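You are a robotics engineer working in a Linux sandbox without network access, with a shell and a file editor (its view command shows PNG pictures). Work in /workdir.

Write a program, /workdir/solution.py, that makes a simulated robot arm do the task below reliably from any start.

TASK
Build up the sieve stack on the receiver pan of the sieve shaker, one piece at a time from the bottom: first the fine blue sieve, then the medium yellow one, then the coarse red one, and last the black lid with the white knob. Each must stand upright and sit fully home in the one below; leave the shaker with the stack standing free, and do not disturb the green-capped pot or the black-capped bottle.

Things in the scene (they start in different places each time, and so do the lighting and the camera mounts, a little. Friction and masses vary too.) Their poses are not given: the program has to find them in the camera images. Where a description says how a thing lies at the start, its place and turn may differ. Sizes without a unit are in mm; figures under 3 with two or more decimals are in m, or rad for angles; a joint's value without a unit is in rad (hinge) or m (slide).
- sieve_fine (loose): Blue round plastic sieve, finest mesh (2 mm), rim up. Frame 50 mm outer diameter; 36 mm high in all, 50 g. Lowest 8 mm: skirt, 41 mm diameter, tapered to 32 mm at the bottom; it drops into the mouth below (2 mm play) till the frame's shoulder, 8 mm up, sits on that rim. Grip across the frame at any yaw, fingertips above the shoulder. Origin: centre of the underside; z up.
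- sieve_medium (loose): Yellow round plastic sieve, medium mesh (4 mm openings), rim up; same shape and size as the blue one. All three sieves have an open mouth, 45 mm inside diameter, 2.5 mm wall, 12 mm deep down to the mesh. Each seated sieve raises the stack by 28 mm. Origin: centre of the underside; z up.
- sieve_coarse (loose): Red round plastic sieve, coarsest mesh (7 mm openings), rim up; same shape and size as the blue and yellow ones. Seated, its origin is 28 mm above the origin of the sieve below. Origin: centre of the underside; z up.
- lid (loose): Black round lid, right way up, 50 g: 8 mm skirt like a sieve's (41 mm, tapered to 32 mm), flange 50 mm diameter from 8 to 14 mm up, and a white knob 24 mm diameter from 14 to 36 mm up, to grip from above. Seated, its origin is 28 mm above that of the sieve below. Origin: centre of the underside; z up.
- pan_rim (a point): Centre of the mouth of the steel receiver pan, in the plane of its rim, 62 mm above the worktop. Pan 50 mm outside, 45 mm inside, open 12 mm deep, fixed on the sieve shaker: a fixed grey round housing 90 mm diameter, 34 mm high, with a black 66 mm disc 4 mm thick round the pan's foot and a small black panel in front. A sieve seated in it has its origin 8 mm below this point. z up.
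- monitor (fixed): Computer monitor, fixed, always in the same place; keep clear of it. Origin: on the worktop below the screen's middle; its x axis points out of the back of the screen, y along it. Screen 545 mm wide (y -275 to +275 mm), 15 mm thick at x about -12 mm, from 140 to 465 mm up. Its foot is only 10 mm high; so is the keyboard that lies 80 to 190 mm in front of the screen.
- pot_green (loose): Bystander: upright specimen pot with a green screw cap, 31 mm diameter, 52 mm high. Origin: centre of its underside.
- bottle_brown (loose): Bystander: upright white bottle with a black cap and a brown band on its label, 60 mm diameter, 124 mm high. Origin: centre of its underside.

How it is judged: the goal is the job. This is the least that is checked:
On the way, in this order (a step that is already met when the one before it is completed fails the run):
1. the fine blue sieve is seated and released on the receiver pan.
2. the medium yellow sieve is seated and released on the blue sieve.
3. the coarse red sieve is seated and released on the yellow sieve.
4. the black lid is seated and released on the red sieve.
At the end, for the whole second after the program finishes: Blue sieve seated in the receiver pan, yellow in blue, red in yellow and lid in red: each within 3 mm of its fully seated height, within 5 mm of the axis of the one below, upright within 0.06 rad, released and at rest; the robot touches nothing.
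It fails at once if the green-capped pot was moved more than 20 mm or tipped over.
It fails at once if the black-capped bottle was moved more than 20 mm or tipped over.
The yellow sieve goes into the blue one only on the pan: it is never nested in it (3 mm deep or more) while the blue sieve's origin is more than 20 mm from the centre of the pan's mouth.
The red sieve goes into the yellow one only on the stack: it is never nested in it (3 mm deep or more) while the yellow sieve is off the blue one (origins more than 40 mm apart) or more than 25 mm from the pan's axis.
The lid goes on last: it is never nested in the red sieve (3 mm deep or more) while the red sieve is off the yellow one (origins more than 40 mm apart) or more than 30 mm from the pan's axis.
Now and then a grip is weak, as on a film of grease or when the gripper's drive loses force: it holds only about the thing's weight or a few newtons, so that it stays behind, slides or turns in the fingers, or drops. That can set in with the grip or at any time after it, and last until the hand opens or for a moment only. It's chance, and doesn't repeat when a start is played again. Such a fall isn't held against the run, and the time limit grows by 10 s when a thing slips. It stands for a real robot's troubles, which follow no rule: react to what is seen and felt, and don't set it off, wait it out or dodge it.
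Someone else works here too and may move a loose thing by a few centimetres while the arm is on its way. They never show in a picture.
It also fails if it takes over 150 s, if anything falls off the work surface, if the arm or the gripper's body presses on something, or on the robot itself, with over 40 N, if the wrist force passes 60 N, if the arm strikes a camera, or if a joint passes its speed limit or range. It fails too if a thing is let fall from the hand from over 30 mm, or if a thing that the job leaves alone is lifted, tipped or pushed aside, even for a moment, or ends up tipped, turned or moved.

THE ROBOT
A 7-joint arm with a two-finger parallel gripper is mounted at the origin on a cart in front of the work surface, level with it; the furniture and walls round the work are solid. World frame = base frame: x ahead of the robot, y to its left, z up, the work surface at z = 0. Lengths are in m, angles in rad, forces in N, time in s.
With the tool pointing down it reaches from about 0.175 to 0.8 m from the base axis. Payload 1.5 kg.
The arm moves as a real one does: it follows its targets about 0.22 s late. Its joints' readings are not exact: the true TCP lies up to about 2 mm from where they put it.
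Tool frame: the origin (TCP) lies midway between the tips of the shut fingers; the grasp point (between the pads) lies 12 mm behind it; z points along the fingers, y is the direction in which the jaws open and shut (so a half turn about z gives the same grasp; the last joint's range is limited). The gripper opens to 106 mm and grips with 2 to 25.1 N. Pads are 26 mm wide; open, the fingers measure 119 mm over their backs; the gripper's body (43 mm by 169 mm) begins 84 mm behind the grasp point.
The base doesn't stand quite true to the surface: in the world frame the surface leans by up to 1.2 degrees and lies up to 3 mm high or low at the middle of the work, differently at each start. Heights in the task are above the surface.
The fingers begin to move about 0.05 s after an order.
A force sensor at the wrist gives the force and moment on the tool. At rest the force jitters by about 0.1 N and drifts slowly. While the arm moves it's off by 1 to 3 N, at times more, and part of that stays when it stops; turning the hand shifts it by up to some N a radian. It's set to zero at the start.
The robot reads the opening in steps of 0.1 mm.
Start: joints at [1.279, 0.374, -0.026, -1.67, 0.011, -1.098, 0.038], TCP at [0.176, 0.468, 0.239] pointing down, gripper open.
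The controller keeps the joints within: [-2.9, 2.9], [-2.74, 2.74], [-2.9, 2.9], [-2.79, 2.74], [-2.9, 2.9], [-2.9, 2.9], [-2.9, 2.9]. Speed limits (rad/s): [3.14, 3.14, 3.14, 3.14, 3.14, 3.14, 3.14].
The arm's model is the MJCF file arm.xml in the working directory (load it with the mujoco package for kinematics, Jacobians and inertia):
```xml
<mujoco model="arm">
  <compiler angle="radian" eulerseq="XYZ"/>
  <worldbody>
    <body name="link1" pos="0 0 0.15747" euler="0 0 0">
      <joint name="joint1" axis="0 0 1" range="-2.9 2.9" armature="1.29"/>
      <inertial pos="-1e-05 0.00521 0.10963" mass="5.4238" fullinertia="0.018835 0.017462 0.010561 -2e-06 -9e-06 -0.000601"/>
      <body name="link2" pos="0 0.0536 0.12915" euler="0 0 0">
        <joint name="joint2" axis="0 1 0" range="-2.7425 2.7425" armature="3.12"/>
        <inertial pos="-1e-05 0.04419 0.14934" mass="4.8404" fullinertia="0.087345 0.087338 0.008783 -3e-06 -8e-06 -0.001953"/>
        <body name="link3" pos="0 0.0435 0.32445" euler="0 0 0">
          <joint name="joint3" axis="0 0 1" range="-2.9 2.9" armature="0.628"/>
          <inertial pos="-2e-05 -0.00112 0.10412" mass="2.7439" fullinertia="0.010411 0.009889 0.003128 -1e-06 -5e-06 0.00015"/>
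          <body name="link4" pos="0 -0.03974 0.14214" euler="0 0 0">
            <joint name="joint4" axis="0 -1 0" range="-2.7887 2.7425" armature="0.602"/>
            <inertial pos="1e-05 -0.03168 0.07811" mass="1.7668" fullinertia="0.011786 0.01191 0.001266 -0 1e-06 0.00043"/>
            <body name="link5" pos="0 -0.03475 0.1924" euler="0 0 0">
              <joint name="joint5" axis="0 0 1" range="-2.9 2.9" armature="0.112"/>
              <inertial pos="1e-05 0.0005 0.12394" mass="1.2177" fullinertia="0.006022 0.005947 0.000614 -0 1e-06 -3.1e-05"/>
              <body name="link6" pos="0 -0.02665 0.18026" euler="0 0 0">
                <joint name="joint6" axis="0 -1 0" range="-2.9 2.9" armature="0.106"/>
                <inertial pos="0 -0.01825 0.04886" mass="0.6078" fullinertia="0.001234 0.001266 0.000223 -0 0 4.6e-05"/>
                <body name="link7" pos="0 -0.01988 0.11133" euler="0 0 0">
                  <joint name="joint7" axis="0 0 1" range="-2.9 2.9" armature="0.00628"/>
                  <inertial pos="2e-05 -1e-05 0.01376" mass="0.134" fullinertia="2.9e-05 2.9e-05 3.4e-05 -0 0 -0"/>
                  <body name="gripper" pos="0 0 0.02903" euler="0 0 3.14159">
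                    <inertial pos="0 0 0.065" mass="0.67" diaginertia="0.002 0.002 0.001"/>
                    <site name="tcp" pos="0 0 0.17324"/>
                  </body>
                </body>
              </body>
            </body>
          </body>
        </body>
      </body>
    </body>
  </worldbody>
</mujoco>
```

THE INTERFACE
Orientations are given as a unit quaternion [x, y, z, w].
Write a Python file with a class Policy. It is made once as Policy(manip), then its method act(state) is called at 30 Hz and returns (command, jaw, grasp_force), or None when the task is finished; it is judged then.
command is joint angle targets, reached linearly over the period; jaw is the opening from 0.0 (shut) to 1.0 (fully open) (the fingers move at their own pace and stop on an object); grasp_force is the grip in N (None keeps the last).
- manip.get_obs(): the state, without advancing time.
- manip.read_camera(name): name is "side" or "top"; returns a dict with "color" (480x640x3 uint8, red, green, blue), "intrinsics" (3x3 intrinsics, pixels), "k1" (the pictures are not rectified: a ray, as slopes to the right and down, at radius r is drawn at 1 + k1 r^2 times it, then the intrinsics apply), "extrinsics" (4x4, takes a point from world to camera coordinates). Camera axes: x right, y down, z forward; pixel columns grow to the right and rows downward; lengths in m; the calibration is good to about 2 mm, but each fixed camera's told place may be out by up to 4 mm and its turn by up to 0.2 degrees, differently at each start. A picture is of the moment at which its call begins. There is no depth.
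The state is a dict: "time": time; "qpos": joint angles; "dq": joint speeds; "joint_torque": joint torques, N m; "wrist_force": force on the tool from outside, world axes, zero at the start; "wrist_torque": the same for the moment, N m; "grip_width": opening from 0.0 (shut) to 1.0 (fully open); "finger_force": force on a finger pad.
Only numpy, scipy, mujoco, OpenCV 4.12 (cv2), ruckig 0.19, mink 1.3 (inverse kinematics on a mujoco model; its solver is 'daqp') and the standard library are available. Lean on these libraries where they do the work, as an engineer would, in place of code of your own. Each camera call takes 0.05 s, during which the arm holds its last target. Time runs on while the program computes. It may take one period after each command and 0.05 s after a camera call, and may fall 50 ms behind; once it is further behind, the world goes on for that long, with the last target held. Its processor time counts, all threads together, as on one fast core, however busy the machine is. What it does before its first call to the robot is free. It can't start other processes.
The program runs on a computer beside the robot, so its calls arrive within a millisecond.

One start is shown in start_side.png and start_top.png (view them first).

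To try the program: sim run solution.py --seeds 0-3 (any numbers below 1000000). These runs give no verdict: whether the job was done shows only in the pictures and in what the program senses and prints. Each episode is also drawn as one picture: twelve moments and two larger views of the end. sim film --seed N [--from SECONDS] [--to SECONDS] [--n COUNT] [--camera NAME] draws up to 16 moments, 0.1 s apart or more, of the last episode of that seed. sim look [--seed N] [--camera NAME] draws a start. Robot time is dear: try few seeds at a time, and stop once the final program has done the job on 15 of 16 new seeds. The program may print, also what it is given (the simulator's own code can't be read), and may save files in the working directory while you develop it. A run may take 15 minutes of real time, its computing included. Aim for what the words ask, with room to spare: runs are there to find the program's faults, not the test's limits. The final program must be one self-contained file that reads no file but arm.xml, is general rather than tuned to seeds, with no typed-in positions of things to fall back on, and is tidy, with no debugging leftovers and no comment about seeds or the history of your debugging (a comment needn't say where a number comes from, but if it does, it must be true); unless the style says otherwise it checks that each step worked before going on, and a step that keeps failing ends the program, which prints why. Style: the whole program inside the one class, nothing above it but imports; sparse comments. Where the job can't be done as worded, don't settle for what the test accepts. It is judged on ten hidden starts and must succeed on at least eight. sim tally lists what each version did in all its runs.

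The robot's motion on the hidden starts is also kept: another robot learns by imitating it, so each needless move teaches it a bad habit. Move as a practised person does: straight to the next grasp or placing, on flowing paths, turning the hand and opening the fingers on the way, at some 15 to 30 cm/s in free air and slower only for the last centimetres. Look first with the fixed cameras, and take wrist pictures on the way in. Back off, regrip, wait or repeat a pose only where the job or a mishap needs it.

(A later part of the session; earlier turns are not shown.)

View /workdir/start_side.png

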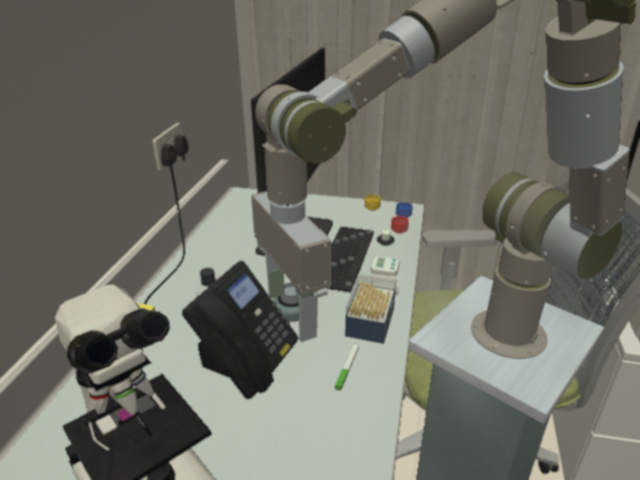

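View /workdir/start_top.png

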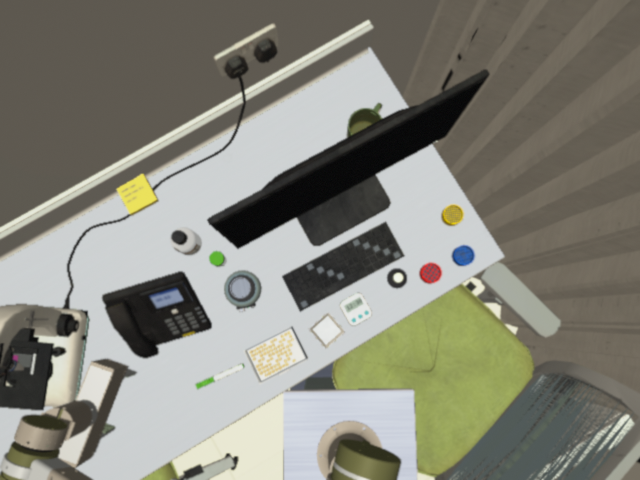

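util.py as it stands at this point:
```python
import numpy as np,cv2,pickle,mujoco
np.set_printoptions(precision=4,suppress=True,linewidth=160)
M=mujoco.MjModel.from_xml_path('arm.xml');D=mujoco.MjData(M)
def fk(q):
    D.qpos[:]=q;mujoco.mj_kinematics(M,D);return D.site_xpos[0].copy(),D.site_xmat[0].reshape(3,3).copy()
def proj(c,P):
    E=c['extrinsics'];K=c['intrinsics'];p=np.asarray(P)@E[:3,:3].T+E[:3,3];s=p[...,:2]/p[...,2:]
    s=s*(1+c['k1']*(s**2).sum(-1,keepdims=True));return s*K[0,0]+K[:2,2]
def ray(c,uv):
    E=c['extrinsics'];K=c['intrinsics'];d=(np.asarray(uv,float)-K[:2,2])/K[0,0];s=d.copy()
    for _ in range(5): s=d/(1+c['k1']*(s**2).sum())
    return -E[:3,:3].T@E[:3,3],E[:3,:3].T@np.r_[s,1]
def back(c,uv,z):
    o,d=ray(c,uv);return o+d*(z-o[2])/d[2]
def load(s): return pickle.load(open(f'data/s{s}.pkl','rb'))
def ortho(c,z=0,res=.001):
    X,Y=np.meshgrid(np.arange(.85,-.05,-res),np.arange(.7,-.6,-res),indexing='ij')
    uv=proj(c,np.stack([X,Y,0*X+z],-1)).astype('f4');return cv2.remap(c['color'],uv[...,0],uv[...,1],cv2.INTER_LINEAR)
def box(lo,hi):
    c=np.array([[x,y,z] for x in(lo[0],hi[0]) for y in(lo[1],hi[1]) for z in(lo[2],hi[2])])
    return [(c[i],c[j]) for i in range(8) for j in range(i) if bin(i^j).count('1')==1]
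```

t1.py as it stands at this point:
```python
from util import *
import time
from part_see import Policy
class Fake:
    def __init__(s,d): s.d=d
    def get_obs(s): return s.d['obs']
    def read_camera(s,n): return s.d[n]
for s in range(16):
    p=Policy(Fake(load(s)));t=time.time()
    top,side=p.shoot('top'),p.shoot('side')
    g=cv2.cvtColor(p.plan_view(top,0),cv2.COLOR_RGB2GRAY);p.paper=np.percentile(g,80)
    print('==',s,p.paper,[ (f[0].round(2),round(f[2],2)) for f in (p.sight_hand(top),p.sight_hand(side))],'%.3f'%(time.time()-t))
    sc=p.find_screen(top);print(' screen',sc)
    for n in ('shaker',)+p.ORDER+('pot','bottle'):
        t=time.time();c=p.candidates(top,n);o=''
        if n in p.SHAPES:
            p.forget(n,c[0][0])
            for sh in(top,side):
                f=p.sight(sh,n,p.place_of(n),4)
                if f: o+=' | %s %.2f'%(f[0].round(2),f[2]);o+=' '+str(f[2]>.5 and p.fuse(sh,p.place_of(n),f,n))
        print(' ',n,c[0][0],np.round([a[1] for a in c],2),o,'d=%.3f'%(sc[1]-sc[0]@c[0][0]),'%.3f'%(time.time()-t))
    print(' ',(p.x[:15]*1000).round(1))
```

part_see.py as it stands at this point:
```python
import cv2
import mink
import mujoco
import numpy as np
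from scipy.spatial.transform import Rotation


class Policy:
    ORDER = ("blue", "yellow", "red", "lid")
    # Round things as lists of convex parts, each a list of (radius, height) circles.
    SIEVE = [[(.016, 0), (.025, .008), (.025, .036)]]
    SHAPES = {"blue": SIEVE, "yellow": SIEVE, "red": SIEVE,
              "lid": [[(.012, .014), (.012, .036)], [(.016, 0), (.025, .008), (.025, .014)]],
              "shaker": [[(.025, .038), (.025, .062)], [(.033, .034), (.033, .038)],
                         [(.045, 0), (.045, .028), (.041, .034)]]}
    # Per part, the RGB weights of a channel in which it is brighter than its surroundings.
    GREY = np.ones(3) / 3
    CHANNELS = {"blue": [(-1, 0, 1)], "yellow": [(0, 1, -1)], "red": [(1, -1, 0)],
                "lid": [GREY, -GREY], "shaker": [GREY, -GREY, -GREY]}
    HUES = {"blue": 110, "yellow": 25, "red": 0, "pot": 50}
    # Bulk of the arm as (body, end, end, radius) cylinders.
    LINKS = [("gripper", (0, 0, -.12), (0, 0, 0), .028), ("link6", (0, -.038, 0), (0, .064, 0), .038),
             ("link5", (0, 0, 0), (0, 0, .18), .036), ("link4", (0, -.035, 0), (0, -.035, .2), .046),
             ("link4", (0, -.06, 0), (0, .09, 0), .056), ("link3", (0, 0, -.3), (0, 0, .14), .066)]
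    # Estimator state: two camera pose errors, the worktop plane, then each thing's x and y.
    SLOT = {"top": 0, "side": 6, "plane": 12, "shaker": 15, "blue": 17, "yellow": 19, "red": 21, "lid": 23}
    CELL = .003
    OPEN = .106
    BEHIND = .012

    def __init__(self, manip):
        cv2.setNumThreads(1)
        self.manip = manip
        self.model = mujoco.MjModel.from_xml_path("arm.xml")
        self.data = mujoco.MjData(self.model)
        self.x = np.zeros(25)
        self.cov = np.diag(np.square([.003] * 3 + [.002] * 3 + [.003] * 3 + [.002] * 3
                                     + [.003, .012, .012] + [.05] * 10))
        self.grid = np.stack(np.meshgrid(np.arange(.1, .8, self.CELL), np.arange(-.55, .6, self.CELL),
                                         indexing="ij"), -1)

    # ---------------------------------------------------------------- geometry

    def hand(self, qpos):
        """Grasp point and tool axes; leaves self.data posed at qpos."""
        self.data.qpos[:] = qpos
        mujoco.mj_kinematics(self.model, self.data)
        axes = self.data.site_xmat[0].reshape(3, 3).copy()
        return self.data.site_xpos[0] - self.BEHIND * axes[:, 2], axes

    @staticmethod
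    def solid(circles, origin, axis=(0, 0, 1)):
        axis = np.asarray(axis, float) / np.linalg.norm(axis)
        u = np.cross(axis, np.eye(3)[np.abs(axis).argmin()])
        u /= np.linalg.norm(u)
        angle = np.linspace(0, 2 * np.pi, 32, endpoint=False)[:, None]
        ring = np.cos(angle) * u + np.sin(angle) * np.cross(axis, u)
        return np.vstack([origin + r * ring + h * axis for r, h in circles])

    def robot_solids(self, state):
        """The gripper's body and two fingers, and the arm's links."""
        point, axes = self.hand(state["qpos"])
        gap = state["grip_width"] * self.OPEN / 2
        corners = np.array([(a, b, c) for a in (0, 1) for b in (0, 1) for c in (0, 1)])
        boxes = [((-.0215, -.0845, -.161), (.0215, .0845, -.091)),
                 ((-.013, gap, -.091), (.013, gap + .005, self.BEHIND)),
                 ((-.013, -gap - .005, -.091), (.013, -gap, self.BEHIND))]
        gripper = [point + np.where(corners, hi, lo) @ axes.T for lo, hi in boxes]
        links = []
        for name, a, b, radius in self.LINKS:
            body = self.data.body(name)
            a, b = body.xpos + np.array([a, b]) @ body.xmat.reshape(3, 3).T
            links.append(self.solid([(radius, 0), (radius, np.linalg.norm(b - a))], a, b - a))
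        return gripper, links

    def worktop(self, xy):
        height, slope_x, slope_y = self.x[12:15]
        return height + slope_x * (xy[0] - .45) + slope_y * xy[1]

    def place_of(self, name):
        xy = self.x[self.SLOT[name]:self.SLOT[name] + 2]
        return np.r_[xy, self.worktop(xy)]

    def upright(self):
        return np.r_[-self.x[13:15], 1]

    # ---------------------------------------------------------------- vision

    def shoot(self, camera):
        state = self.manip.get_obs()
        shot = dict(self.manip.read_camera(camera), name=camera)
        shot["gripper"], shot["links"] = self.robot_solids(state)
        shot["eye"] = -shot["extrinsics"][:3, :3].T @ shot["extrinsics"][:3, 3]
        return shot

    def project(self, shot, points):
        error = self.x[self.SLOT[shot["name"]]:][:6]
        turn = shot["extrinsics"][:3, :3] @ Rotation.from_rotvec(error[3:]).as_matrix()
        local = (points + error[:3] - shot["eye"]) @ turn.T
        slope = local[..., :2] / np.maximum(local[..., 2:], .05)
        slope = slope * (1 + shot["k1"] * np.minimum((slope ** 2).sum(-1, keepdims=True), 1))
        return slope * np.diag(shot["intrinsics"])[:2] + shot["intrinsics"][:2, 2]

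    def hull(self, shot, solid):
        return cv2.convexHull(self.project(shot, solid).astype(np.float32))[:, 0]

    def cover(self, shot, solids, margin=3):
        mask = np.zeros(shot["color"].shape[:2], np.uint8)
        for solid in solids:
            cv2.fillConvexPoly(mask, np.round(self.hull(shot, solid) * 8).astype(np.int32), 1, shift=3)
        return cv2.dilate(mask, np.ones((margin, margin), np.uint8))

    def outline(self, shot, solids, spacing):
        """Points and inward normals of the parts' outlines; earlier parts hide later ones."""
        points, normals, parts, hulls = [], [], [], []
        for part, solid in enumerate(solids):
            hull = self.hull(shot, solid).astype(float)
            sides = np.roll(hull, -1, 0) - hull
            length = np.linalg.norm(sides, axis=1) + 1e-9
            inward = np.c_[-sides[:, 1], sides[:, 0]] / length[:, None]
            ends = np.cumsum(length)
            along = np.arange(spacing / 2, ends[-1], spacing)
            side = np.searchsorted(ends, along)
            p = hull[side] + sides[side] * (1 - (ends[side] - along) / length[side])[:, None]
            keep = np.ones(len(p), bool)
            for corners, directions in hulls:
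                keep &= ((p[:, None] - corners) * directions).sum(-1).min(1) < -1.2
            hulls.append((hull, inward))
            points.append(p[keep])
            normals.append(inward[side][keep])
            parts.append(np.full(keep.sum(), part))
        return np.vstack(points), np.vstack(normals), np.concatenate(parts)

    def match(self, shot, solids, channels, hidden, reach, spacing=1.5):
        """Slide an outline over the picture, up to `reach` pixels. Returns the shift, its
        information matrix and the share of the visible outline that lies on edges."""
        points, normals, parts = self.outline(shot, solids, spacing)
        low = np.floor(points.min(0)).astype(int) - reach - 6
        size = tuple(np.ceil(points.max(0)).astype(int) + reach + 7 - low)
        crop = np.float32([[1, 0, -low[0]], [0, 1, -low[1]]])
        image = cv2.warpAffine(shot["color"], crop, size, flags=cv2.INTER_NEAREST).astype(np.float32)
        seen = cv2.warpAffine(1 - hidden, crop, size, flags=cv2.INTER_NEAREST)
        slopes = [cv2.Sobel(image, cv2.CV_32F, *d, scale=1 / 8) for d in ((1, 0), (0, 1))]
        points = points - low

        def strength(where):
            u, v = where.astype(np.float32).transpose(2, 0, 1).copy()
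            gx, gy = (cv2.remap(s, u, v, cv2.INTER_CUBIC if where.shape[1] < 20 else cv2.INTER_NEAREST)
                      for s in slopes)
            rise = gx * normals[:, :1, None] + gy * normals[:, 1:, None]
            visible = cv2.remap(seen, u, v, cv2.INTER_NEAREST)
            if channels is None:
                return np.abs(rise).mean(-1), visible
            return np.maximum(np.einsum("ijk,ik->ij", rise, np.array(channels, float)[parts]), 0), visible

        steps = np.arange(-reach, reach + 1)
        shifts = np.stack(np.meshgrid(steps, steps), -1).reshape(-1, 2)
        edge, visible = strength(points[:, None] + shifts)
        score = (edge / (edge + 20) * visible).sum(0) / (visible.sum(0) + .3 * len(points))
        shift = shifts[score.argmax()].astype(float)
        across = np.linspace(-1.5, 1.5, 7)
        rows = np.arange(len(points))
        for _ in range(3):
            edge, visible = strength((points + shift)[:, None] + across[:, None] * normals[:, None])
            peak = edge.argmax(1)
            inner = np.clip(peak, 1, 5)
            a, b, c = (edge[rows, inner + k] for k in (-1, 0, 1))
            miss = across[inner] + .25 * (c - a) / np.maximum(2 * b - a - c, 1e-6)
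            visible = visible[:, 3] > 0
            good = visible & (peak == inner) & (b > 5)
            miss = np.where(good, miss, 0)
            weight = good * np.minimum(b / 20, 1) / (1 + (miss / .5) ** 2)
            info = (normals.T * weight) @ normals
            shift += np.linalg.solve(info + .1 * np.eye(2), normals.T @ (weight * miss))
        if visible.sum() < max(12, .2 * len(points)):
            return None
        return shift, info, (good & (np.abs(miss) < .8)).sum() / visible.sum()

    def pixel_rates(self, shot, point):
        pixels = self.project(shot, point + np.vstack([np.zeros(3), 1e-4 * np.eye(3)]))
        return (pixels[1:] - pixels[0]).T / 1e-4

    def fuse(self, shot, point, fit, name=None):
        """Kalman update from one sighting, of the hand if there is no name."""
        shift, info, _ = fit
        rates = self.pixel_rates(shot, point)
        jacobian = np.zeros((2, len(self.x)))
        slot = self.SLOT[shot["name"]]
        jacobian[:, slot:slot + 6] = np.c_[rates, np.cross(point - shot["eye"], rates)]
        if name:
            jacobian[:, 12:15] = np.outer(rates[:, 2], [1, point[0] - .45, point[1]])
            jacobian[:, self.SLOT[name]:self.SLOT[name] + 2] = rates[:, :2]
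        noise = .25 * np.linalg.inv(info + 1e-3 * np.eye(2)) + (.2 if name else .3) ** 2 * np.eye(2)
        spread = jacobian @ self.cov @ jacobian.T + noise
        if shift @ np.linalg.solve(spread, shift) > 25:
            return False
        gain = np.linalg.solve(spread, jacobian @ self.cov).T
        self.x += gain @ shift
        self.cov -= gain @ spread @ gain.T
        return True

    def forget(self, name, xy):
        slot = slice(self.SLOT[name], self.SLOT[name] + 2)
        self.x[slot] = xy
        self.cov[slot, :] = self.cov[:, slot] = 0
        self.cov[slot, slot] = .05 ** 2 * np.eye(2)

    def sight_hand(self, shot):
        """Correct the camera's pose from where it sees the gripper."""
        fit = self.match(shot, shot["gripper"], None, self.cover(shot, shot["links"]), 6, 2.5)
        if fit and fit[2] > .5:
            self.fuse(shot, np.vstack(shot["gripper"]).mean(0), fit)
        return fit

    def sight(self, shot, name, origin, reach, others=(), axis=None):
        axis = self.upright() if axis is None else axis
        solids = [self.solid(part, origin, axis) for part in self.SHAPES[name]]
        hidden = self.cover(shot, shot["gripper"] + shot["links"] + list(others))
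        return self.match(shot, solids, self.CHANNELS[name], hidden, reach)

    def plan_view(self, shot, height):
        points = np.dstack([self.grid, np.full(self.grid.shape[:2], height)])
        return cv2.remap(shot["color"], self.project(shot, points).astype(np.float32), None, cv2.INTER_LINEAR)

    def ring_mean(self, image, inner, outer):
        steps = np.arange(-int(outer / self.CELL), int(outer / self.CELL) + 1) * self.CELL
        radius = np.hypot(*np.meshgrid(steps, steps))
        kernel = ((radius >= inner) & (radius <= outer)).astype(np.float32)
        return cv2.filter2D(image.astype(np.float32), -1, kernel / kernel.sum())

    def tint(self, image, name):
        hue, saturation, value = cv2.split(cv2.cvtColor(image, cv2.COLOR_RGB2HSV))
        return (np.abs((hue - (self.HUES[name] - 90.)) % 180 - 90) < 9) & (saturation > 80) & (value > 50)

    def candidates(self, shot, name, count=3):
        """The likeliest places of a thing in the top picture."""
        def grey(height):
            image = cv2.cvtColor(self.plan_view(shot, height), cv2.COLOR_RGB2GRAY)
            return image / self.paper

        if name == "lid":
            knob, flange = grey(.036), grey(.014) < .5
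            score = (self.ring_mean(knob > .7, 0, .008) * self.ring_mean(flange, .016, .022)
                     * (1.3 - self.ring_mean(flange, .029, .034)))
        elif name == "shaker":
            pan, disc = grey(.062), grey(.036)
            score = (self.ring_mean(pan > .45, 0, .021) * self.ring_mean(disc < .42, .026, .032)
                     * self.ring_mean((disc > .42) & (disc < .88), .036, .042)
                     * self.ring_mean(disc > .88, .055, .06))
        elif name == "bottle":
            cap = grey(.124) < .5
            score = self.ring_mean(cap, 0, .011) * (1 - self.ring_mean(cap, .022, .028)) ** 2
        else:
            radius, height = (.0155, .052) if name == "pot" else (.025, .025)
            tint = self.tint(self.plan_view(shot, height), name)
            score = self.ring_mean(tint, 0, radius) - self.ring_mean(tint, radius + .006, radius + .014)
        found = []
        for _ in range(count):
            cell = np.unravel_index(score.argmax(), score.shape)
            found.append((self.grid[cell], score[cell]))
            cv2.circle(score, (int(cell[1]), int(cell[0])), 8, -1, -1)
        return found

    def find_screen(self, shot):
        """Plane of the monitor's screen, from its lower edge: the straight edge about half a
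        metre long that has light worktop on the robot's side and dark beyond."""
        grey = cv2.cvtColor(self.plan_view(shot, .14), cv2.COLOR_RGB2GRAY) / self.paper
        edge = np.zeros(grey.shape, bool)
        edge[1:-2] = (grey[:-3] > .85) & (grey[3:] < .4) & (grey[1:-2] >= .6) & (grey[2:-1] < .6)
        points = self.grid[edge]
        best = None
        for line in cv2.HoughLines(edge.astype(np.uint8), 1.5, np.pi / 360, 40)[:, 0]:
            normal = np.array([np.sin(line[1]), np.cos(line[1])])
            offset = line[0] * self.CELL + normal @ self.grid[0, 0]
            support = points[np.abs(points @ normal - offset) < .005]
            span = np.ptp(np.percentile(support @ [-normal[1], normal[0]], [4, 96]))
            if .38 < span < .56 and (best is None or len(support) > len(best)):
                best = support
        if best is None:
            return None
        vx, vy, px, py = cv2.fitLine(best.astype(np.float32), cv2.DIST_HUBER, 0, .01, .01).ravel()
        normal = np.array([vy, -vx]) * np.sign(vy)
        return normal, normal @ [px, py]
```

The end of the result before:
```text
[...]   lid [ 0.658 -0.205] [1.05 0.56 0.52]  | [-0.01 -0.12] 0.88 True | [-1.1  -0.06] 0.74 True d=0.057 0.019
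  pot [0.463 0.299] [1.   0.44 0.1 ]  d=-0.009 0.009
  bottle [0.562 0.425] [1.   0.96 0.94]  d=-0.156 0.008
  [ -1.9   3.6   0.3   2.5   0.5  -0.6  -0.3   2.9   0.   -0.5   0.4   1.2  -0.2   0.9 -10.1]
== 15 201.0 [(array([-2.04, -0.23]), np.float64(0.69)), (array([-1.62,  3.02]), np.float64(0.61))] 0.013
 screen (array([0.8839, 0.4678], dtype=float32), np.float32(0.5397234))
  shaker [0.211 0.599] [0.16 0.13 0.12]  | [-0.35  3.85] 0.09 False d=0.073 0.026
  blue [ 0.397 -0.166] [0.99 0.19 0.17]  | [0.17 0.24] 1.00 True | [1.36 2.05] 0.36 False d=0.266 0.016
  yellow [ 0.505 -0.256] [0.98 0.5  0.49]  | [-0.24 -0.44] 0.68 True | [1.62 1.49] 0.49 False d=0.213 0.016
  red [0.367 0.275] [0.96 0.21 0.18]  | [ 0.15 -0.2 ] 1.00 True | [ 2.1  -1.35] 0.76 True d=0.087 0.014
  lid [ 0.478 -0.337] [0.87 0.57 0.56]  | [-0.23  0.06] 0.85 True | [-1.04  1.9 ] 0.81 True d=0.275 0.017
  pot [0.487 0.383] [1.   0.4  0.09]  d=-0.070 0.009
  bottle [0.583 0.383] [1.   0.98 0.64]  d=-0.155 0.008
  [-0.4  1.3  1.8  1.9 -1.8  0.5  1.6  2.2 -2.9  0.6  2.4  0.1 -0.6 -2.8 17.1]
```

```bash
cd /workdir; cat > t2.py <<'E'
from util import *
from part_see import Policy
class Fake:
    def __init__(s,d): s.d=d
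    def get_obs(s): return s.d['obs']
    def read_camera(s,n): return s.d[n]
def tile(p,sh,solids,shift,w=20,f=8):
    pts,nn,_=p.outline(sh,solids,1.);pts=pts+shift;x,y=(pts.mean(0)-w).astype(int)
    im=cv2.warpAffine(sh['color'][...,::-1].copy(),np.float32([[1,0,-x],[0,1,-y]]),(2*w,2*w));im=cv2.resize(im,None,fx=f,fy=f,interpolation=cv2.INTER_CUBIC)
    for q in pts: cv2.circle(im,tuple(np.round((q-[x,y]+.5)*f-.5).astype(int).tolist()),1,(255,0,255),-1)
    return im
if __name__=='__main__':
  rows=[]
  for s in (1,15):
    p=Policy(Fake(load(s)))
    top,side=p.shoot('top'),p.shoot('side')
    g=cv2.cvtColor(p.plan_view(top,0),cv2.COLOR_RGB2GRAY);p.paper=np.percentile(g,80)
    p.sight_hand(top),p.sight_hand(side)
    r=[[],[]]
    for n in ('shaker',)+p.ORDER:
        p.forget(n,p.candidates(top,n)[0][0] if (s,n)!=(15,'shaker') else (.65,-.19))
        for i,sh in enumerate((top,side)):
            f=p.sight(sh,n,p.place_of(n),12)
            r[i].append(tile(p,sh,[p.solid(a,p.place_of(n)) for a in p.SHAPES[n]],f[0] if f else 0,22,7))
    rows+=[np.hstack(a) for a in r]
  cv2.imwrite('m.png',np.vstack(rows))
E
python t2.py
```

View /workdir/m.png

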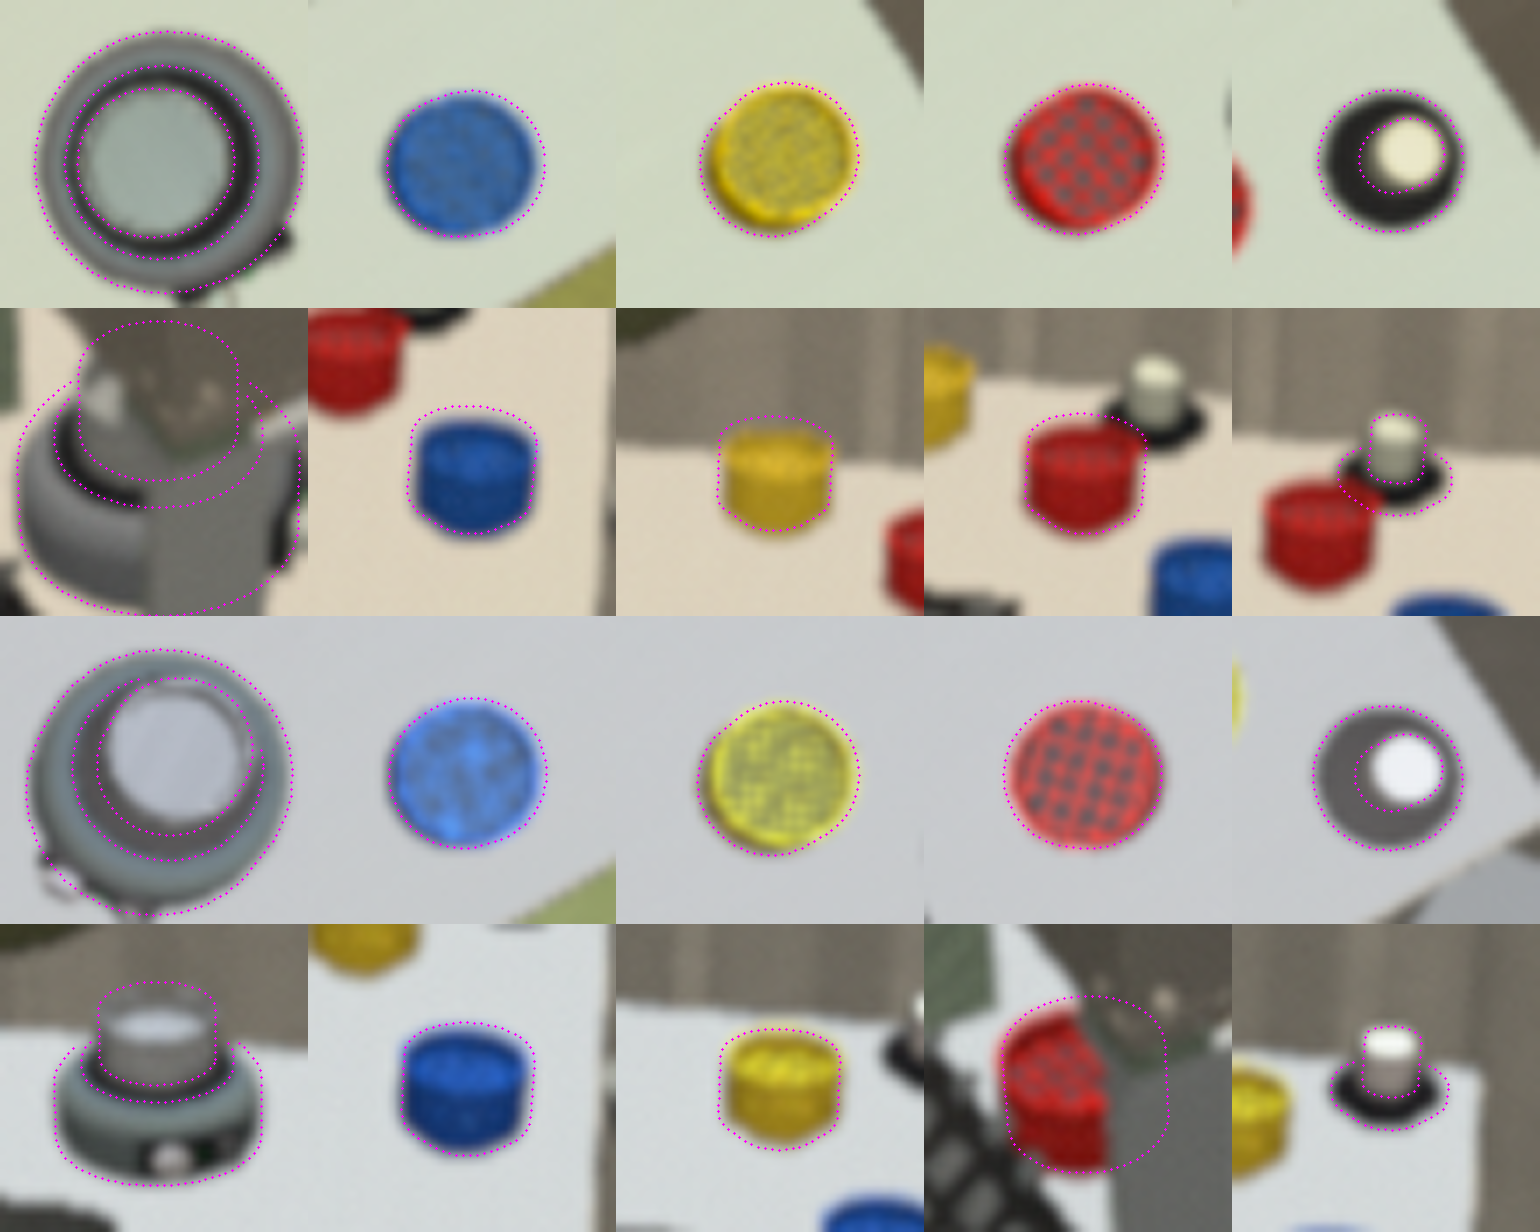

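```bash
cd /workdir; cat > t3.py <<'E'
from util import *
import part_see,sys
src=open('part_see.py').read()
from t2 import Fake
for gam in (1,1.6,2.2,3):
  ns={};exec(src.replace("flags=cv2.INTER_NEAREST).astype(np.float32)","flags=cv2.INTER_NEAREST).astype(np.float32)\n        image=255*(image/255)**%f"%gam).replace("        if visible.sum() <","        self.dbg=(miss,good,parts,normals,visible)\n        if visible.sum() <").replace("b > 5","b > 2"),ns)
  res={}
  for s in range(15):
    p=ns['Policy'](Fake(load(s)))
    top,side=p.shoot('top'),p.shoot('side')
    g=cv2.cvtColor(p.plan_view(top,0),cv2.COLOR_RGB2GRAY);p.paper=np.percentile(g,80)
    def rec(k,f):
        m,g,pa,n,v=p.dbg
        for i in set(pa):
            if f and (g&(pa==i)).sum()>4: res.setdefault(k+(int(i),),[]).append((m[g&(pa==i)].mean(),m[g&(pa==i)].std(),(g&(pa==i)).sum()/(v&(pa==i)).sum()))
    for sh in(top,side): rec(('hand',sh['name']),p.sight_hand(sh))
    for n in ('shaker',)+p.ORDER:
        p.forget(n,p.candidates(top,n)[0][0])
        for sh in(top,side): rec((n,sh['name']),p.sight(sh,n,p.place_of(n),5))
  print(gam)
  for k in sorted(res): print('  ',k,np.mean(res[k],0).round(2))
E
python t3.py
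```

```text
1
   ('blue', 'side', 0) [0.49 0.37 0.7 ]
   ('blue', 'top', 0) [0.4  0.31 0.85]
   ('hand', 'side', 0) [-0.07  0.49  0.81]
   ('hand', 'side', 1) [-0.05  0.79  0.76]
   ('hand', 'side', 2) [-0.1   0.71  0.8 ]
   ('hand', 'top', 0) [0.05 0.47 0.89]
   ('hand', 'top', 1) [0.05 0.71 0.94]
   ('hand', 'top', 2) [-0.4   0.42  0.95]
   ('lid', 'side', 0) [0.26 0.44 0.8 ]
   ('lid', 'side', 1) [0.48 0.34 0.89]
   ('lid', 'top', 0) [0.32 0.31 0.79]
   ('lid', 'top', 1) [0.42 0.17 1.  ]
   ('red', 'side', 0) [0.36 0.36 0.77]
   ('red', 'top', 0) [0.33 0.29 0.93]
   ('shaker', 'side', 0) [-0.08  0.36  0.63]
   ('shaker', 'side', 1) [0.   0.28 0.97]
   ('shaker', 'side', 2) [0.34 0.47 0.74]
   ('shaker', 'top', 0) [0.33 0.37 0.79]
   ('shaker', 'top', 1) [0.13 0.19 1.  ]
   ('shaker', 'top', 2) [0.17 0.36 0.93]
   ('yellow', 'side', 0) [0.56 0.35 0.79]
   ('yellow', 'top', 0) [0.41 0.33 0.89]
1.6
   ('blue', 'side', 0) [0.31 0.29 0.92]
   ('blue', 'top', 0) [0.32 0.34 0.9 ]
   ('hand', 'side', 0) [-0.04  0.49  0.8 ]
   ('hand', 'side', 1) [-0.05  0.78  0.76]
   ('hand', 'side', 2) [-0.13  0.71  0.77]
   ('hand', 'top', 0) [0.05 0.47 0.9 ]
   ('hand', 'top', 1) [0.01 0.64 0.99]
   ('hand', 'top', 2) [-0.37  0.45  0.88]
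   ('lid', 'side', 0) [0.45 0.35 0.83]
   ('lid', 'side', 1) [0.31 0.33 0.97]
   ('lid', 'top', 0) [0.44 0.26 0.72]
   ('lid', 'top', 1) [0.22 0.11 1.  ]
   ('red', 'side', 0) [0.27 0.27 0.97]
   ('red', 'top', 0) [0.19 0.3  0.93]
   ('shaker', 'side', 0) [0.07 0.36 0.63]
   ('shaker', 'side', 1) [-0.15  0.26  0.91]
   ('shaker', 'side', 2) [0.26 0.46 0.76]
   ('shaker', 'top', 0) [0.42 0.4  0.74]
   ('shaker', 'top', 1) [0.05 0.18 1.  ]
   ('shaker', 'top', 2) [0.12 0.3  0.91]
   ('yellow', 'side', 0) [0.36 0.28 0.97]
   ('yellow', 'top', 0) [0.32 0.36 0.92]
2.2
   ('blue', 'side', 0) [-0.09  0.26  0.91]
   ('blue', 'top', 0) [0.17 0.36 0.9 ]
   ('hand', 'side', 0) [-0.03  0.51  0.79]
   ('hand', 'side', 1) [-0.06  0.74  0.75]
   ('hand', 'side', 2) [-0.11  0.71  0.71]
   ('hand', 'top', 0) [0.03 0.48 0.91]
   ('hand', 'top', 1) [-0.07  0.56  0.99]
   ('hand', 'top', 2) [-0.34  0.48  0.82]
   ('lid', 'side', 0) [0.61 0.31 0.81]
   ('lid', 'side', 1) [0.15 0.23 0.97]
   ('lid', 'top', 0) [0.56 0.22 0.67]
   ('lid', 'top', 1) [0.05 0.1  1.  ]
   ('red', 'side', 0) [-0.08  0.23  0.98]
   ('red', 'top', 0) [0.09 0.33 0.92]
   ('shaker', 'side', 0) [0.19 0.29 0.61]
   ('shaker', 'side', 1) [-0.24  0.25  0.92]
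   ('shaker', 'side', 2) [0.22 0.44 0.77]
   ('shaker', 'top', 0) [0.48 0.42 0.67]
   ('shaker', 'top', 1) [-0.02  0.16  1.  ]
   ('shaker', 'top', 2) [0.05 0.29 0.9 ]
   ('yellow', 'side', 0) [-0.04  0.3   0.91]
   ('yellow', 'top', 0) [0.2  0.4  0.91]
3
   ('blue', 'side', 0) [-0.27  0.29  0.82]
   ('blue', 'top', 0) [0.01 0.39 0.93]
   ('hand', 'side', 0) [-0.    0.54  0.73]
   ('hand', 'side', 1) [-0.19  0.65  0.81]
   ('hand', 'side', 2) [-0.02  0.75  0.58]
   ('hand', 'top', 0) [0.07 0.48 0.91]
   ('hand', 'top', 1) [-0.13  0.5   1.  ]
   ('hand', 'top', 2) [-0.29  0.51  0.78]
   ('lid', 'side', 0) [0.73 0.37 0.75]
   ('lid', 'side', 1) [-0.02  0.2   0.97]
   ('lid', 'top', 0) [0.69 0.18 0.64]
   ('lid', 'top', 1) [-0.13  0.11  1.  ]
   ('red', 'side', 0) [-0.34  0.31  0.94]
   ('red', 'top', 0) [-0.01  0.38  0.91]
   ('shaker', 'side', 0) [0.34 0.34 0.52]
   ('shaker', 'side', 1) [-0.39  0.28  0.87]
   ('shaker', 'side', 2) [0.12 0.41 0.77]
   ('shaker', 'top', 0) [0.55 0.42 0.53]
   ('shaker', 'top', 1) [-0.1   0.15  1.  ]
   ('shaker', 'top', 2) [-0.02  0.25  0.89]
   ('yellow', 'side', 0) [-0.29  0.34  0.77]
   ('yellow', 'top', 0) [0.1  0.45 0.88]
```

```bash
cd /workdir; python - <<'E'
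s=open('part_see.py').read()
s=s.replace("flags=cv2.INTER_NEAREST).astype(np.float32)","flags=cv2.INTER_NEAREST).astype(np.float32)\n        image = (image / self.paper) ** 2.2 * 200")
s=s.replace("[[(.012, .014), (.012, .036)], [(.016","[[(.012, .036)], [(.016")
s=s.replace("""score = (self.ring_mean(pan > .45, 0, .021) * self.ring_mean(disc < .42, .026, .032)
                     * self.ring_mean((disc > .42) & (disc < .88), .036, .042)
                     * self.ring_mean(disc > .88, .055, .06))""","""score = (np.clip(self.ring_mean(pan, 0, .019) - self.ring_mean(disc, .026, .032), 0, .25)
                     * self.ring_mean(disc < .85, .026, .042) ** 2 * self.ring_mean(disc > .88, .053, .06))""")
s=s.replace("""score = self.ring_mean(cap, 0, .011) * (1 - self.ring_mean(cap, .022, .028)) ** 2""","""score = (self.ring_mean(cap, 0, .012) * self.ring_mean(~cap, .02, .028)
                     * self.ring_mean(grey(0) > .85, .05, .07) ** .5)""")
open('part_see.py','w').write(s)
E
cat > t3.py <<'E'
from util import *
src=open('part_see.py').read()
from t2 import Fake
def run(rep,keys):
  t=src.replace("        if visible.sum() <","        self.dbg=(miss,good,parts,normals,visible)\n        if visible.sum() <")
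  for a,b in rep: assert a in t,a; t=t.replace(a,b)
  ns={};exec(t,ns);res={}
  for s in range(16):
    p=ns['Policy'](Fake(load(s)))
    top,side=p.shoot('top'),p.shoot('side')
    g=cv2.cvtColor(p.plan_view(top,0),cv2.COLOR_RGB2GRAY);p.paper=np.percentile(g,80)
    def rec(k,f):
        m,g,pa,n,v=p.dbg
        for i in set(pa):
            if f and (g&(pa==i)).sum()>4: res.setdefault(k+(int(i),),[]).append((m[g&(pa==i)].mean(),m[g&(pa==i)].std(),(g&(pa==i)).sum()/(v&(pa==i)).sum()))
    for sh in(top,side): rec(('hand',sh['name']),p.sight_hand(sh))
    for n in keys:
        if n=='hand': continue
        p.forget(n,p.candidates(top,n)[0][0])
        for sh in(top,side): rec((n,sh['name']),p.sight(sh,n,p.place_of(n),5))
  print([b for a,b in rep]);print('   ',' '.join('%s:%s'%(k[0][0]+k[1][0]+str(k[2]),np.mean(res[k],0).round(2)) for k in sorted(res) if k[0] in keys))
for w in (1,.5,.25,0): run([('[(-1, 0, 1)], "yellow": [(0, 1, -1)], "red": [(1, -1, 0)]',f'[(-1, 0, {w})], "yellow": [(0, {w}, -1)], "red": [({w}, -1, 0)]')],['blue','yellow','red'])
run([],['lid'])
for h in ['(.045, 0), (.045, .034)','(.045, 0), (.045, .022), (.038, .034)','(.045, 0), (.045, .028), (.041, .034)','(.041,0),(.045, .005), (.045, .028), (.041, .034)','(.045, .006), (.045, .024), (.038, .034)']: run([('(.045, 0), (.045, .028), (.041, .034)',h)],['shaker'])
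for w in (.011,.012,.013):
 for th in (.003,.0065):
  for z in (.012,.009):
    run([('-.013, g',f'-{w}, g'),('-.013, -g',f'-{w}, -g'),('(.013, g',f'({w}, g'),('(.013, -g',f'({w}, -g'),('gap + .005',f'gap + {th}'),('gap - .005',f'gap - {th}'),(', self.BEHIND))',f', {z}))')],['hand'])
for z0 in (-.158,-.161,-.164):
  for z1 in (-.084,-.088,-.092,-.096): run([('-.161',str(z0)),('.0845, -.091',f'.0845, {z1}')],['hand'])
E
python t3.py; python t1.py | grep -E "shaker|bottle" | cut -c1-50
```

```text
Traceback (most recent call last):
  File "/workdir/t3.py", line 22, in <module>
    for w in (1,.5,.25,0): run([('[(-1, 0, 1)], "yellow": [(0, 1, -1)], "red": [(1, -1, 0)]',f'[(-1, 0, {w})], "yellow": [(0, {w}, -1)], "red": [({w}, -1, 0)]')],['blue','yellow','red'])
                           ~~~^^^^^^^^^^^^^^^^^^^^^^^^^^^^^^^^^^^^^^^^^^^^^^^^^^^^^^^^^^^^^^^^^^^^^^^^^^^^^^^^^^^^^^^^^^^^^^^^^^^^^^^^^^^^^^^^^^^^^^^^^^^^^^^^^^^^^^^^^^^^^^^^^^^^^^^^^^^^
  File "/workdir/t3.py", line 16, in run
    for sh in(top,side): rec(('hand',sh['name']),p.sight_hand(sh))
                                                 ~~~~~~~~~~~~^^^^
  File "<string>", line 212, in sight_hand
  File "<string>", line 144, in match
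cv2.error: OpenCV(4.12.0) /io/opencv/modules/imgproc/src/filter.simd.hpp:3096: error: (-213:The function/feature is not implemented) Unsupported combination of buffer format (=22), and destination format (=21) in function 'getLinearColumnFilter'

Traceback (most recent call last):
  File "/workdir/t1.py", line 12, in <module>
    print('==',s,p.paper,[ (f[0].round(2),round(f[2],2)) for f in (p.sight_hand(top),p.sight_hand(side))],'%.3f'%(time.time()-t))
                                                                   ~~~~~~~~~~~~^^^^^
  File "/workdir/part_see.py", line 211, in sight_hand
    fit = self.match(shot, shot["gripper"], None, self.cover(shot, shot["links"]), 6, 2.5)
  File "/workdir/part_see.py", line 144, in match
    slopes = [cv2.Sobel(image, cv2.CV_32F, *d, scale=1 / 8) for d in ((1, 0), (0, 1))]
              ~~~~~~~~~^^^^^^^^^^^^^^^^^^^^^^^^^^^^^^^^^^^^
cv2.error: OpenCV(4.12.0) /io/opencv/modules/imgproc/src/filter.simd.hpp:3096: error: (-213:The function/feature is not implemented) Unsupported combination of buffer format (=22), and destination format (=21) in function 'getLinearColumnFilter'
```

```bash
cd /workdir; sed -i 's|image / self.paper) \*\* 2.2|image / float(self.paper)) ** 2.2|' part_see.py; python t3.py; python t1.py | grep -E "shaker|bottle" | cut -c1-50
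```

```text
['[(-1, 0, 1)], "yellow": [(0, 1, -1)], "red": [(1, -1, 0)]']
    bs0:[-0.13  0.27  0.91] bt0:[0.17 0.36 0.91] rs0:[-0.07  0.24  0.96] rt0:[0.1  0.33 0.92] ys0:[-0.03  0.27  0.89] yt0:[0.21 0.41 0.9 ]
['[(-1, 0, 0.5)], "yellow": [(0, 0.5, -1)], "red": [(0.5, -1, 0)]']
    bs0:[0.02 0.16 0.98] bt0:[0.01 0.14 1.  ] rs0:[-0.02  0.17  0.98] rt0:[-0.03  0.15  1.  ] ys0:[0.02 0.15 0.99] yt0:[-0.    0.18  1.  ]
['[(-1, 0, 0.25)], "yellow": [(0, 0.25, -1)], "red": [(0.25, -1, 0)]']
    bs0:[0.05 0.16 0.98] bt0:[-0.    0.09  1.  ] rs0:[0.02 0.18 0.97] rt0:[-0.03  0.1   1.  ] ys0:[0.06 0.15 0.99] yt0:[-0.01  0.1   1.  ]
['[(-1, 0, 0)], "yellow": [(0, 0, -1)], "red": [(0, -1, 0)]']
    bs0:[0.09 0.18 0.98] bt0:[0.01 0.09 1.  ] rs0:[0.05 0.18 0.96] rt0:[0.   0.09 1.  ] ys0:[0.1  0.17 0.99] yt0:[0.02 0.09 1.  ]
[]
    ls0:[0.11 0.44 0.94] ls1:[0.09 0.32 0.97] lt0:[0.41 0.14 1.  ] lt1:[0.05 0.09 1.  ]
['(.045, 0), (.045, .034)']
    ss0:[0.17 0.31 0.55] ss1:[-0.26  0.27  0.91] ss2:[0.19 0.43 0.65] st0:[0.45 0.41 0.6 ] st1:[0.   0.22 0.99] st2:[0.26 0.41 0.9 ]
['(.045, 0), (.045, .022), (.038, .034)']
    ss0:[0.12 0.34 0.54] ss1:[-0.29  0.29  0.93] ss2:[0.13 0.39 0.83] st0:[0.51 0.38 0.69] st1:[-0.08  0.14  0.99] st2:[-0.12  0.22  0.89]
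['(.045, 0), (.045, .028), (.041, .034)']
    ss0:[0.22 0.31 0.58] ss1:[-0.26  0.26  0.9 ] ss2:[0.2  0.43 0.76] st0:[0.44 0.42 0.64] st1:[-0.02  0.15  0.99] st2:[0.07 0.29 0.9 ]
['(.041,0),(.045, .005), (.045, .028), (.041, .034)']
    ss0:[0.41 0.22 0.58] ss1:[-0.06  0.25  0.94] ss2:[0.04 0.42 0.82] st0:[0.43 0.43 0.61] st1:[-0.    0.19  0.99] st2:[-0.02  0.26  0.89]
['(.045, .006), (.045, .024), (.038, .034)']
    ss0:[0.51 0.26 0.6 ] ss1:[0.04 0.24 0.94] ss2:[-0.33  0.42  0.8 ] st0:[0.45 0.42 0.65] st1:[-0.04  0.14  0.99] st2:[-0.16  0.22  0.88]
['-0.011, g', '-0.011, -g', '(0.011, g', '(0.011, -g', 'gap + 0.003', 'gap - 0.003', ', 0.012))']
    hs0:[0.01 0.51 0.72] hs1:[-0.31  0.67  0.43] hs2:[-0.35  0.39  0.42] ht0:[0.06 0.48 0.9 ] ht1:[-0.18  0.23  0.59] ht2:[-0.16  0.36  0.51]
['-0.011, g', '-0.011, -g', '(0.011, g', '(0.011, -g', 'gap + 0.003', 'gap - 0.003', ', 0.009))']
    hs0:[-0.    0.52  0.72] hs1:[-0.56  0.28  0.44] hs2:[-0.3   0.39  0.38] ht0:[0.1  0.47 0.9 ] ht1:[-0.23  0.28  0.59] ht2:[-0.33  0.38  0.54]
['-0.011, g', '-0.011, -g', '(0.011, g', '(0.011, -g', 'gap + 0.0065', 'gap - 0.0065', ', 0.012))']
    hs0:[-0.    0.5   0.73] hs1:[-0.39  0.65  0.56] hs2:[-0.21  0.38  0.54] ht0:[0.1  0.49 0.9 ] ht1:[-0.09  0.23  1.  ] ht2:[-0.48  0.43  0.81]
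['-0.011, g', '-0.011, -g', '(0.011, g', '(0.011, -g', 'gap + 0.0065', 'gap - 0.0065', ', 0.009))']
    hs0:[0.01 0.53 0.74] hs1:[-0.55  0.34  0.55] hs2:[-0.45  0.44  0.48] ht0:[0.14 0.49 0.91] ht1:[-0.24  0.29  1.  ] ht2:[-0.69  0.3   0.77]
['-0.012, g', '-0.012, -g', '(0.012, g', '(0.012, -g', 'gap + 0.003', 'gap - 0.003', ', 0.012))']
    hs0:[0.01 0.48 0.74] hs1:[0.07 0.53 0.47] hs2:[0.02 0.43 0.43] ht0:[0.08 0.47 0.9 ] ht1:[0.14 0.22 0.58] ht2:[-0.06  0.18  0.5 ]
['-0.012, g', '-0.012, -g', '(0.012, g', '(0.012, -g', 'gap + 0.003', 'gap - 0.003', ', 0.009))']
    hs0:[-0.    0.49  0.73] hs1:[-0.21  0.34  0.48] hs2:[0.07 0.34 0.4 ] ht0:[0.07 0.48 0.9 ] ht1:[0.02 0.24 0.59] ht2:[-0.42  0.21  0.49]
['-0.012, g', '-0.012, -g', '(0.012, g', '(0.012, -g', 'gap + 0.0065', 'gap - 0.0065', ', 0.012))']
    hs0:[-0.02  0.49  0.74] hs1:[-0.25  0.63  0.78] hs2:[-0.09  0.52  0.63] ht0:[0.06 0.48 0.9 ] ht1:[0.07 0.25 1.  ] ht2:[-0.43  0.41  0.96]
['-0.012, g', '-0.012, -g', '(0.012, g', '(0.012, -g', 'gap + 0.0065', 'gap - 0.0065', ', 0.009))']
    hs0:[-0.    0.52  0.75] hs1:[-0.3   0.47  0.7 ] hs2:[-0.37  0.53  0.65] ht0:[0.09 0.48 0.91] ht1:[-0.08  0.29  1.  ] ht2:[-0.64  0.3   0.91]
['-0.013, g', '-0.013, -g', '(0.013, g', '(0.013, -g', 'gap + 0.003', 'gap - 0.003', ', 0.012))']
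    hs0:[-0.02  0.51  0.74] hs1:[0.06 0.74 0.57] hs2:[0.17 0.63 0.49] ht0:[0.07 0.48 0.9 ] ht1:[0.41 0.27 0.59] ht2:[-0.08  0.31  0.53]
['-0.013, g', '-0.013, -g', '(0.013, g', '(0.013, -g', 'gap + 0.003', 'gap - 0.003', ', 0.009))']
    hs0:[-0.06  0.55  0.73] hs1:[-0.08  0.66  0.57] hs2:[0.21 0.55 0.45] ht0:[0.11 0.47 0.91] ht1:[0.35 0.22 0.58] ht2:[-0.38  0.23  0.53]
['-0.013, g', '-0.013, -g', '(0.013, g', '(0.013, -g', 'gap + 0.0065', 'gap - 0.0065', ', 0.012))']
    hs0:[-0.02  0.49  0.74] hs1:[-0.04  0.64  0.91] hs2:[-0.01  0.64  0.78] ht0:[0.02 0.47 0.88] ht1:[0.21 0.29 0.99] ht2:[-0.28  0.38  1.  ]
['-0.013, g', '-0.013, -g', '(0.013, g', '(0.013, -g', 'gap + 0.0065', 'gap - 0.0065', ', 0.009))']
    hs0:[-0.01  0.52  0.74] hs1:[-0.2   0.61  0.89] hs2:[-0.16  0.64  0.78] ht0:[0.07 0.48 0.9 ] ht1:[0.1  0.33 1.  ] ht2:[-0.45  0.28  1.  ]
['-0.158', '.0845, -0.084']
    hs0:[-0.21  0.52  0.65] hs1:[-0.24  0.62  0.68] hs2:[-0.13  0.66  0.59] ht0:[0.14 0.5  0.88] ht1:[-0.07  0.45  0.75] ht2:[-0.75  0.27  0.69]
['-0.158', '.0845, -0.088']
    hs0:[-0.07  0.54  0.73] hs1:[-0.29  0.58  0.7 ] hs2:[-0.03  0.71  0.56] ht0:[0.07 0.47 0.91] ht1:[-0.22  0.62  1.  ] ht2:[-0.51  0.4   0.75]
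['-0.158', '.0845, -0.092']
    hs0:[-0.29  0.48  0.63] hs1:[-0.09  0.71  0.75] hs2:[-0.08  0.7   0.66] ht0:[-0.06  0.41  0.87] ht1:[-0.04  0.53  1.  ] ht2:[-0.3   0.53  0.82]
['-0.158', '.0845, -0.096']
    hs0:[-0.33  0.48  0.5 ] hs1:[-0.14  0.62  0.73] hs2:[0.14 0.7  0.56] ht0:[-0.16  0.39  0.84] ht1:[0.13 0.46 0.99] ht2:[-0.09  0.66  0.86]
['-0.161', '.0845, -0.084']
    hs0:[0.02 0.56 0.66] hs1:[-0.08  0.65  0.79] hs2:[-0.1   0.78  0.66] ht0:[0.13 0.48 0.81] ht1:[-0.06  0.45  0.77] ht2:[-0.76  0.27  0.72]
['-0.161', '.0845, -0.088']
    hs0:[-0.03  0.59  0.67] hs1:[-0.08  0.66  0.67] hs2:[-0.07  0.7   0.7 ] ht0:[0.12 0.49 0.88] ht1:[-0.21  0.62  1.  ] ht2:[-0.51  0.39  0.76]
['-0.161', '.0845, -0.092']
    hs0:[-0.11  0.47  0.74] hs1:[-0.11  0.74  0.75] hs2:[-0.06  0.69  0.7 ] ht0:[0.06 0.47 0.91] ht1:[0.02 0.56 1.  ] ht2:[-0.27  0.54  0.87]
['-0.161', '.0845, -0.096']
    hs0:[-0.37  0.47  0.64] hs1:[-0.14  0.63  0.75] hs2:[0.16 0.75 0.58] ht0:[-0.08  0.4   0.86] ht1:[0.17 0.49 0.99] ht2:[-0.11  0.68  0.91]
['-0.164', '.0845, -0.084']
    hs0:[0.04 0.54 0.6 ] hs1:[-0.26  0.66  0.67] hs2:[0.02 0.73 0.63] ht0:[0.17 0.5  0.8 ] ht1:[-0.06  0.46  0.77] ht2:[-0.72  0.28  0.7 ]
['-0.164', '.0845, -0.088']
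    hs0:[-0.02  0.56  0.63] hs1:[-0.19  0.65  0.65] hs2:[0.13 0.7  0.7 ] ht0:[0.12 0.47 0.81] ht1:[-0.18  0.63  1.  ] ht2:[-0.47  0.38  0.75]
['-0.164', '.0845, -0.092']
    hs0:[0.11 0.57 0.68] hs1:[-0.22  0.62  0.73] hs2:[0.11 0.72 0.63] ht0:[0.09 0.48 0.87] ht1:[0.01 0.56 0.99] ht2:[-0.27  0.54  0.86]
['-0.164', '.0845, -0.096']
    hs0:[-0.13  0.48  0.72] hs1:[-0.24  0.59  0.72] hs2:[0.12 0.76 0.53] ht0:[0.   0.45 0.88] ht1:[0.17 0.5  0.97] ht2:[-0.08  0.68  0.91]
  shaker [ 0.559 -0.19 ] [0.24 0.09 0.09]  | [ 0.1
  bottle [ 0.1   -0.547] [nan nan nan]  d=0.706 0.
  shaker [0.346 0.242] [0.25 0.1  0.09]  | [-1.51 
  bottle [ 0.1   -0.544] [nan nan nan]  d=0.708 0.
  shaker [ 0.595 -0.208] [0.24 0.1  0.09]  | [ 0.2
  bottle [ 0.1   -0.424] [nan nan nan]  d=0.649 0.
  shaker [0.349 0.236] [0.25 0.1  0.08]  | [-1.67 
  bottle [ 0.1   -0.502] [nan nan nan]  d=0.686 0.
  shaker [ 0.622 -0.211] [0.24 0.11 0.1 ]  | [ 1.1
  bottle [ 0.1   -0.544] [nan nan nan]  d=0.706 0.
  shaker [0.343 0.254] [0.25 0.11 0.1 ]  | [-2.11 
  bottle [ 0.1   -0.505] [nan nan nan]  d=0.685 0.
  shaker [ 0.574 -0.223] [0.24 0.1  0.08]  | [ 0.0
  bottle [ 0.1   -0.532] [nan nan nan]  d=0.706 0.
  shaker [0.382 0.245] [0.25 0.11 0.1 ]  | [-1.48 
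  bottle [ 0.1   -0.436] [nan nan nan]  d=0.657 0.
  shaker [ 0.58  -0.214] [0.25 0.1  0.09]  | [ 0.5
  bottle [ 0.1   -0.529] [nan nan nan]  d=0.701 0.
  shaker [0.367 0.257] [0.25 0.11 0.09]  | [-1.04 
  bottle [ 0.1   -0.532] [nan nan nan]  d=0.704 0.
  shaker [ 0.637 -0.199] [0.25 0.09 0.08]  | [ 0.9
  bottle [ 0.1   -0.538] [nan nan nan]  d=0.704 0.
  shaker [ 0.568 -0.253] [0.23 0.08 0.08]  | [ 0.2
  bottle [ 0.1   -0.532] [nan nan nan]  d=0.700 0.
  shaker [0.403 0.245] [0.25 0.11 0.09]  | [-0.98 
  bottle [ 0.1   -0.532] [nan nan nan]  d=0.700 0.
  shaker [0.358 0.227] [0.25 0.1  0.09]  | [-0.62 
  bottle [ 0.1   -0.532] [nan nan nan]  d=0.704 0.
  shaker [0.367 0.23 ] [0.25 0.09 0.09]  | [-1.33 
  bottle [ 0.1   -0.532] [nan nan nan]  d=0.703 0.
  shaker [ 0.637 -0.187] [0.23 0.12 0.11]  | [ 0.6
  bottle [ 0.1   -0.502] [nan nan nan]  d=0.686 0.
/workdir/part_see.py:253: RuntimeWarning: invalid value encountered in sqrt
  * self.ring_mean(grey(0) > .85, .05, .07) ** .5)
```

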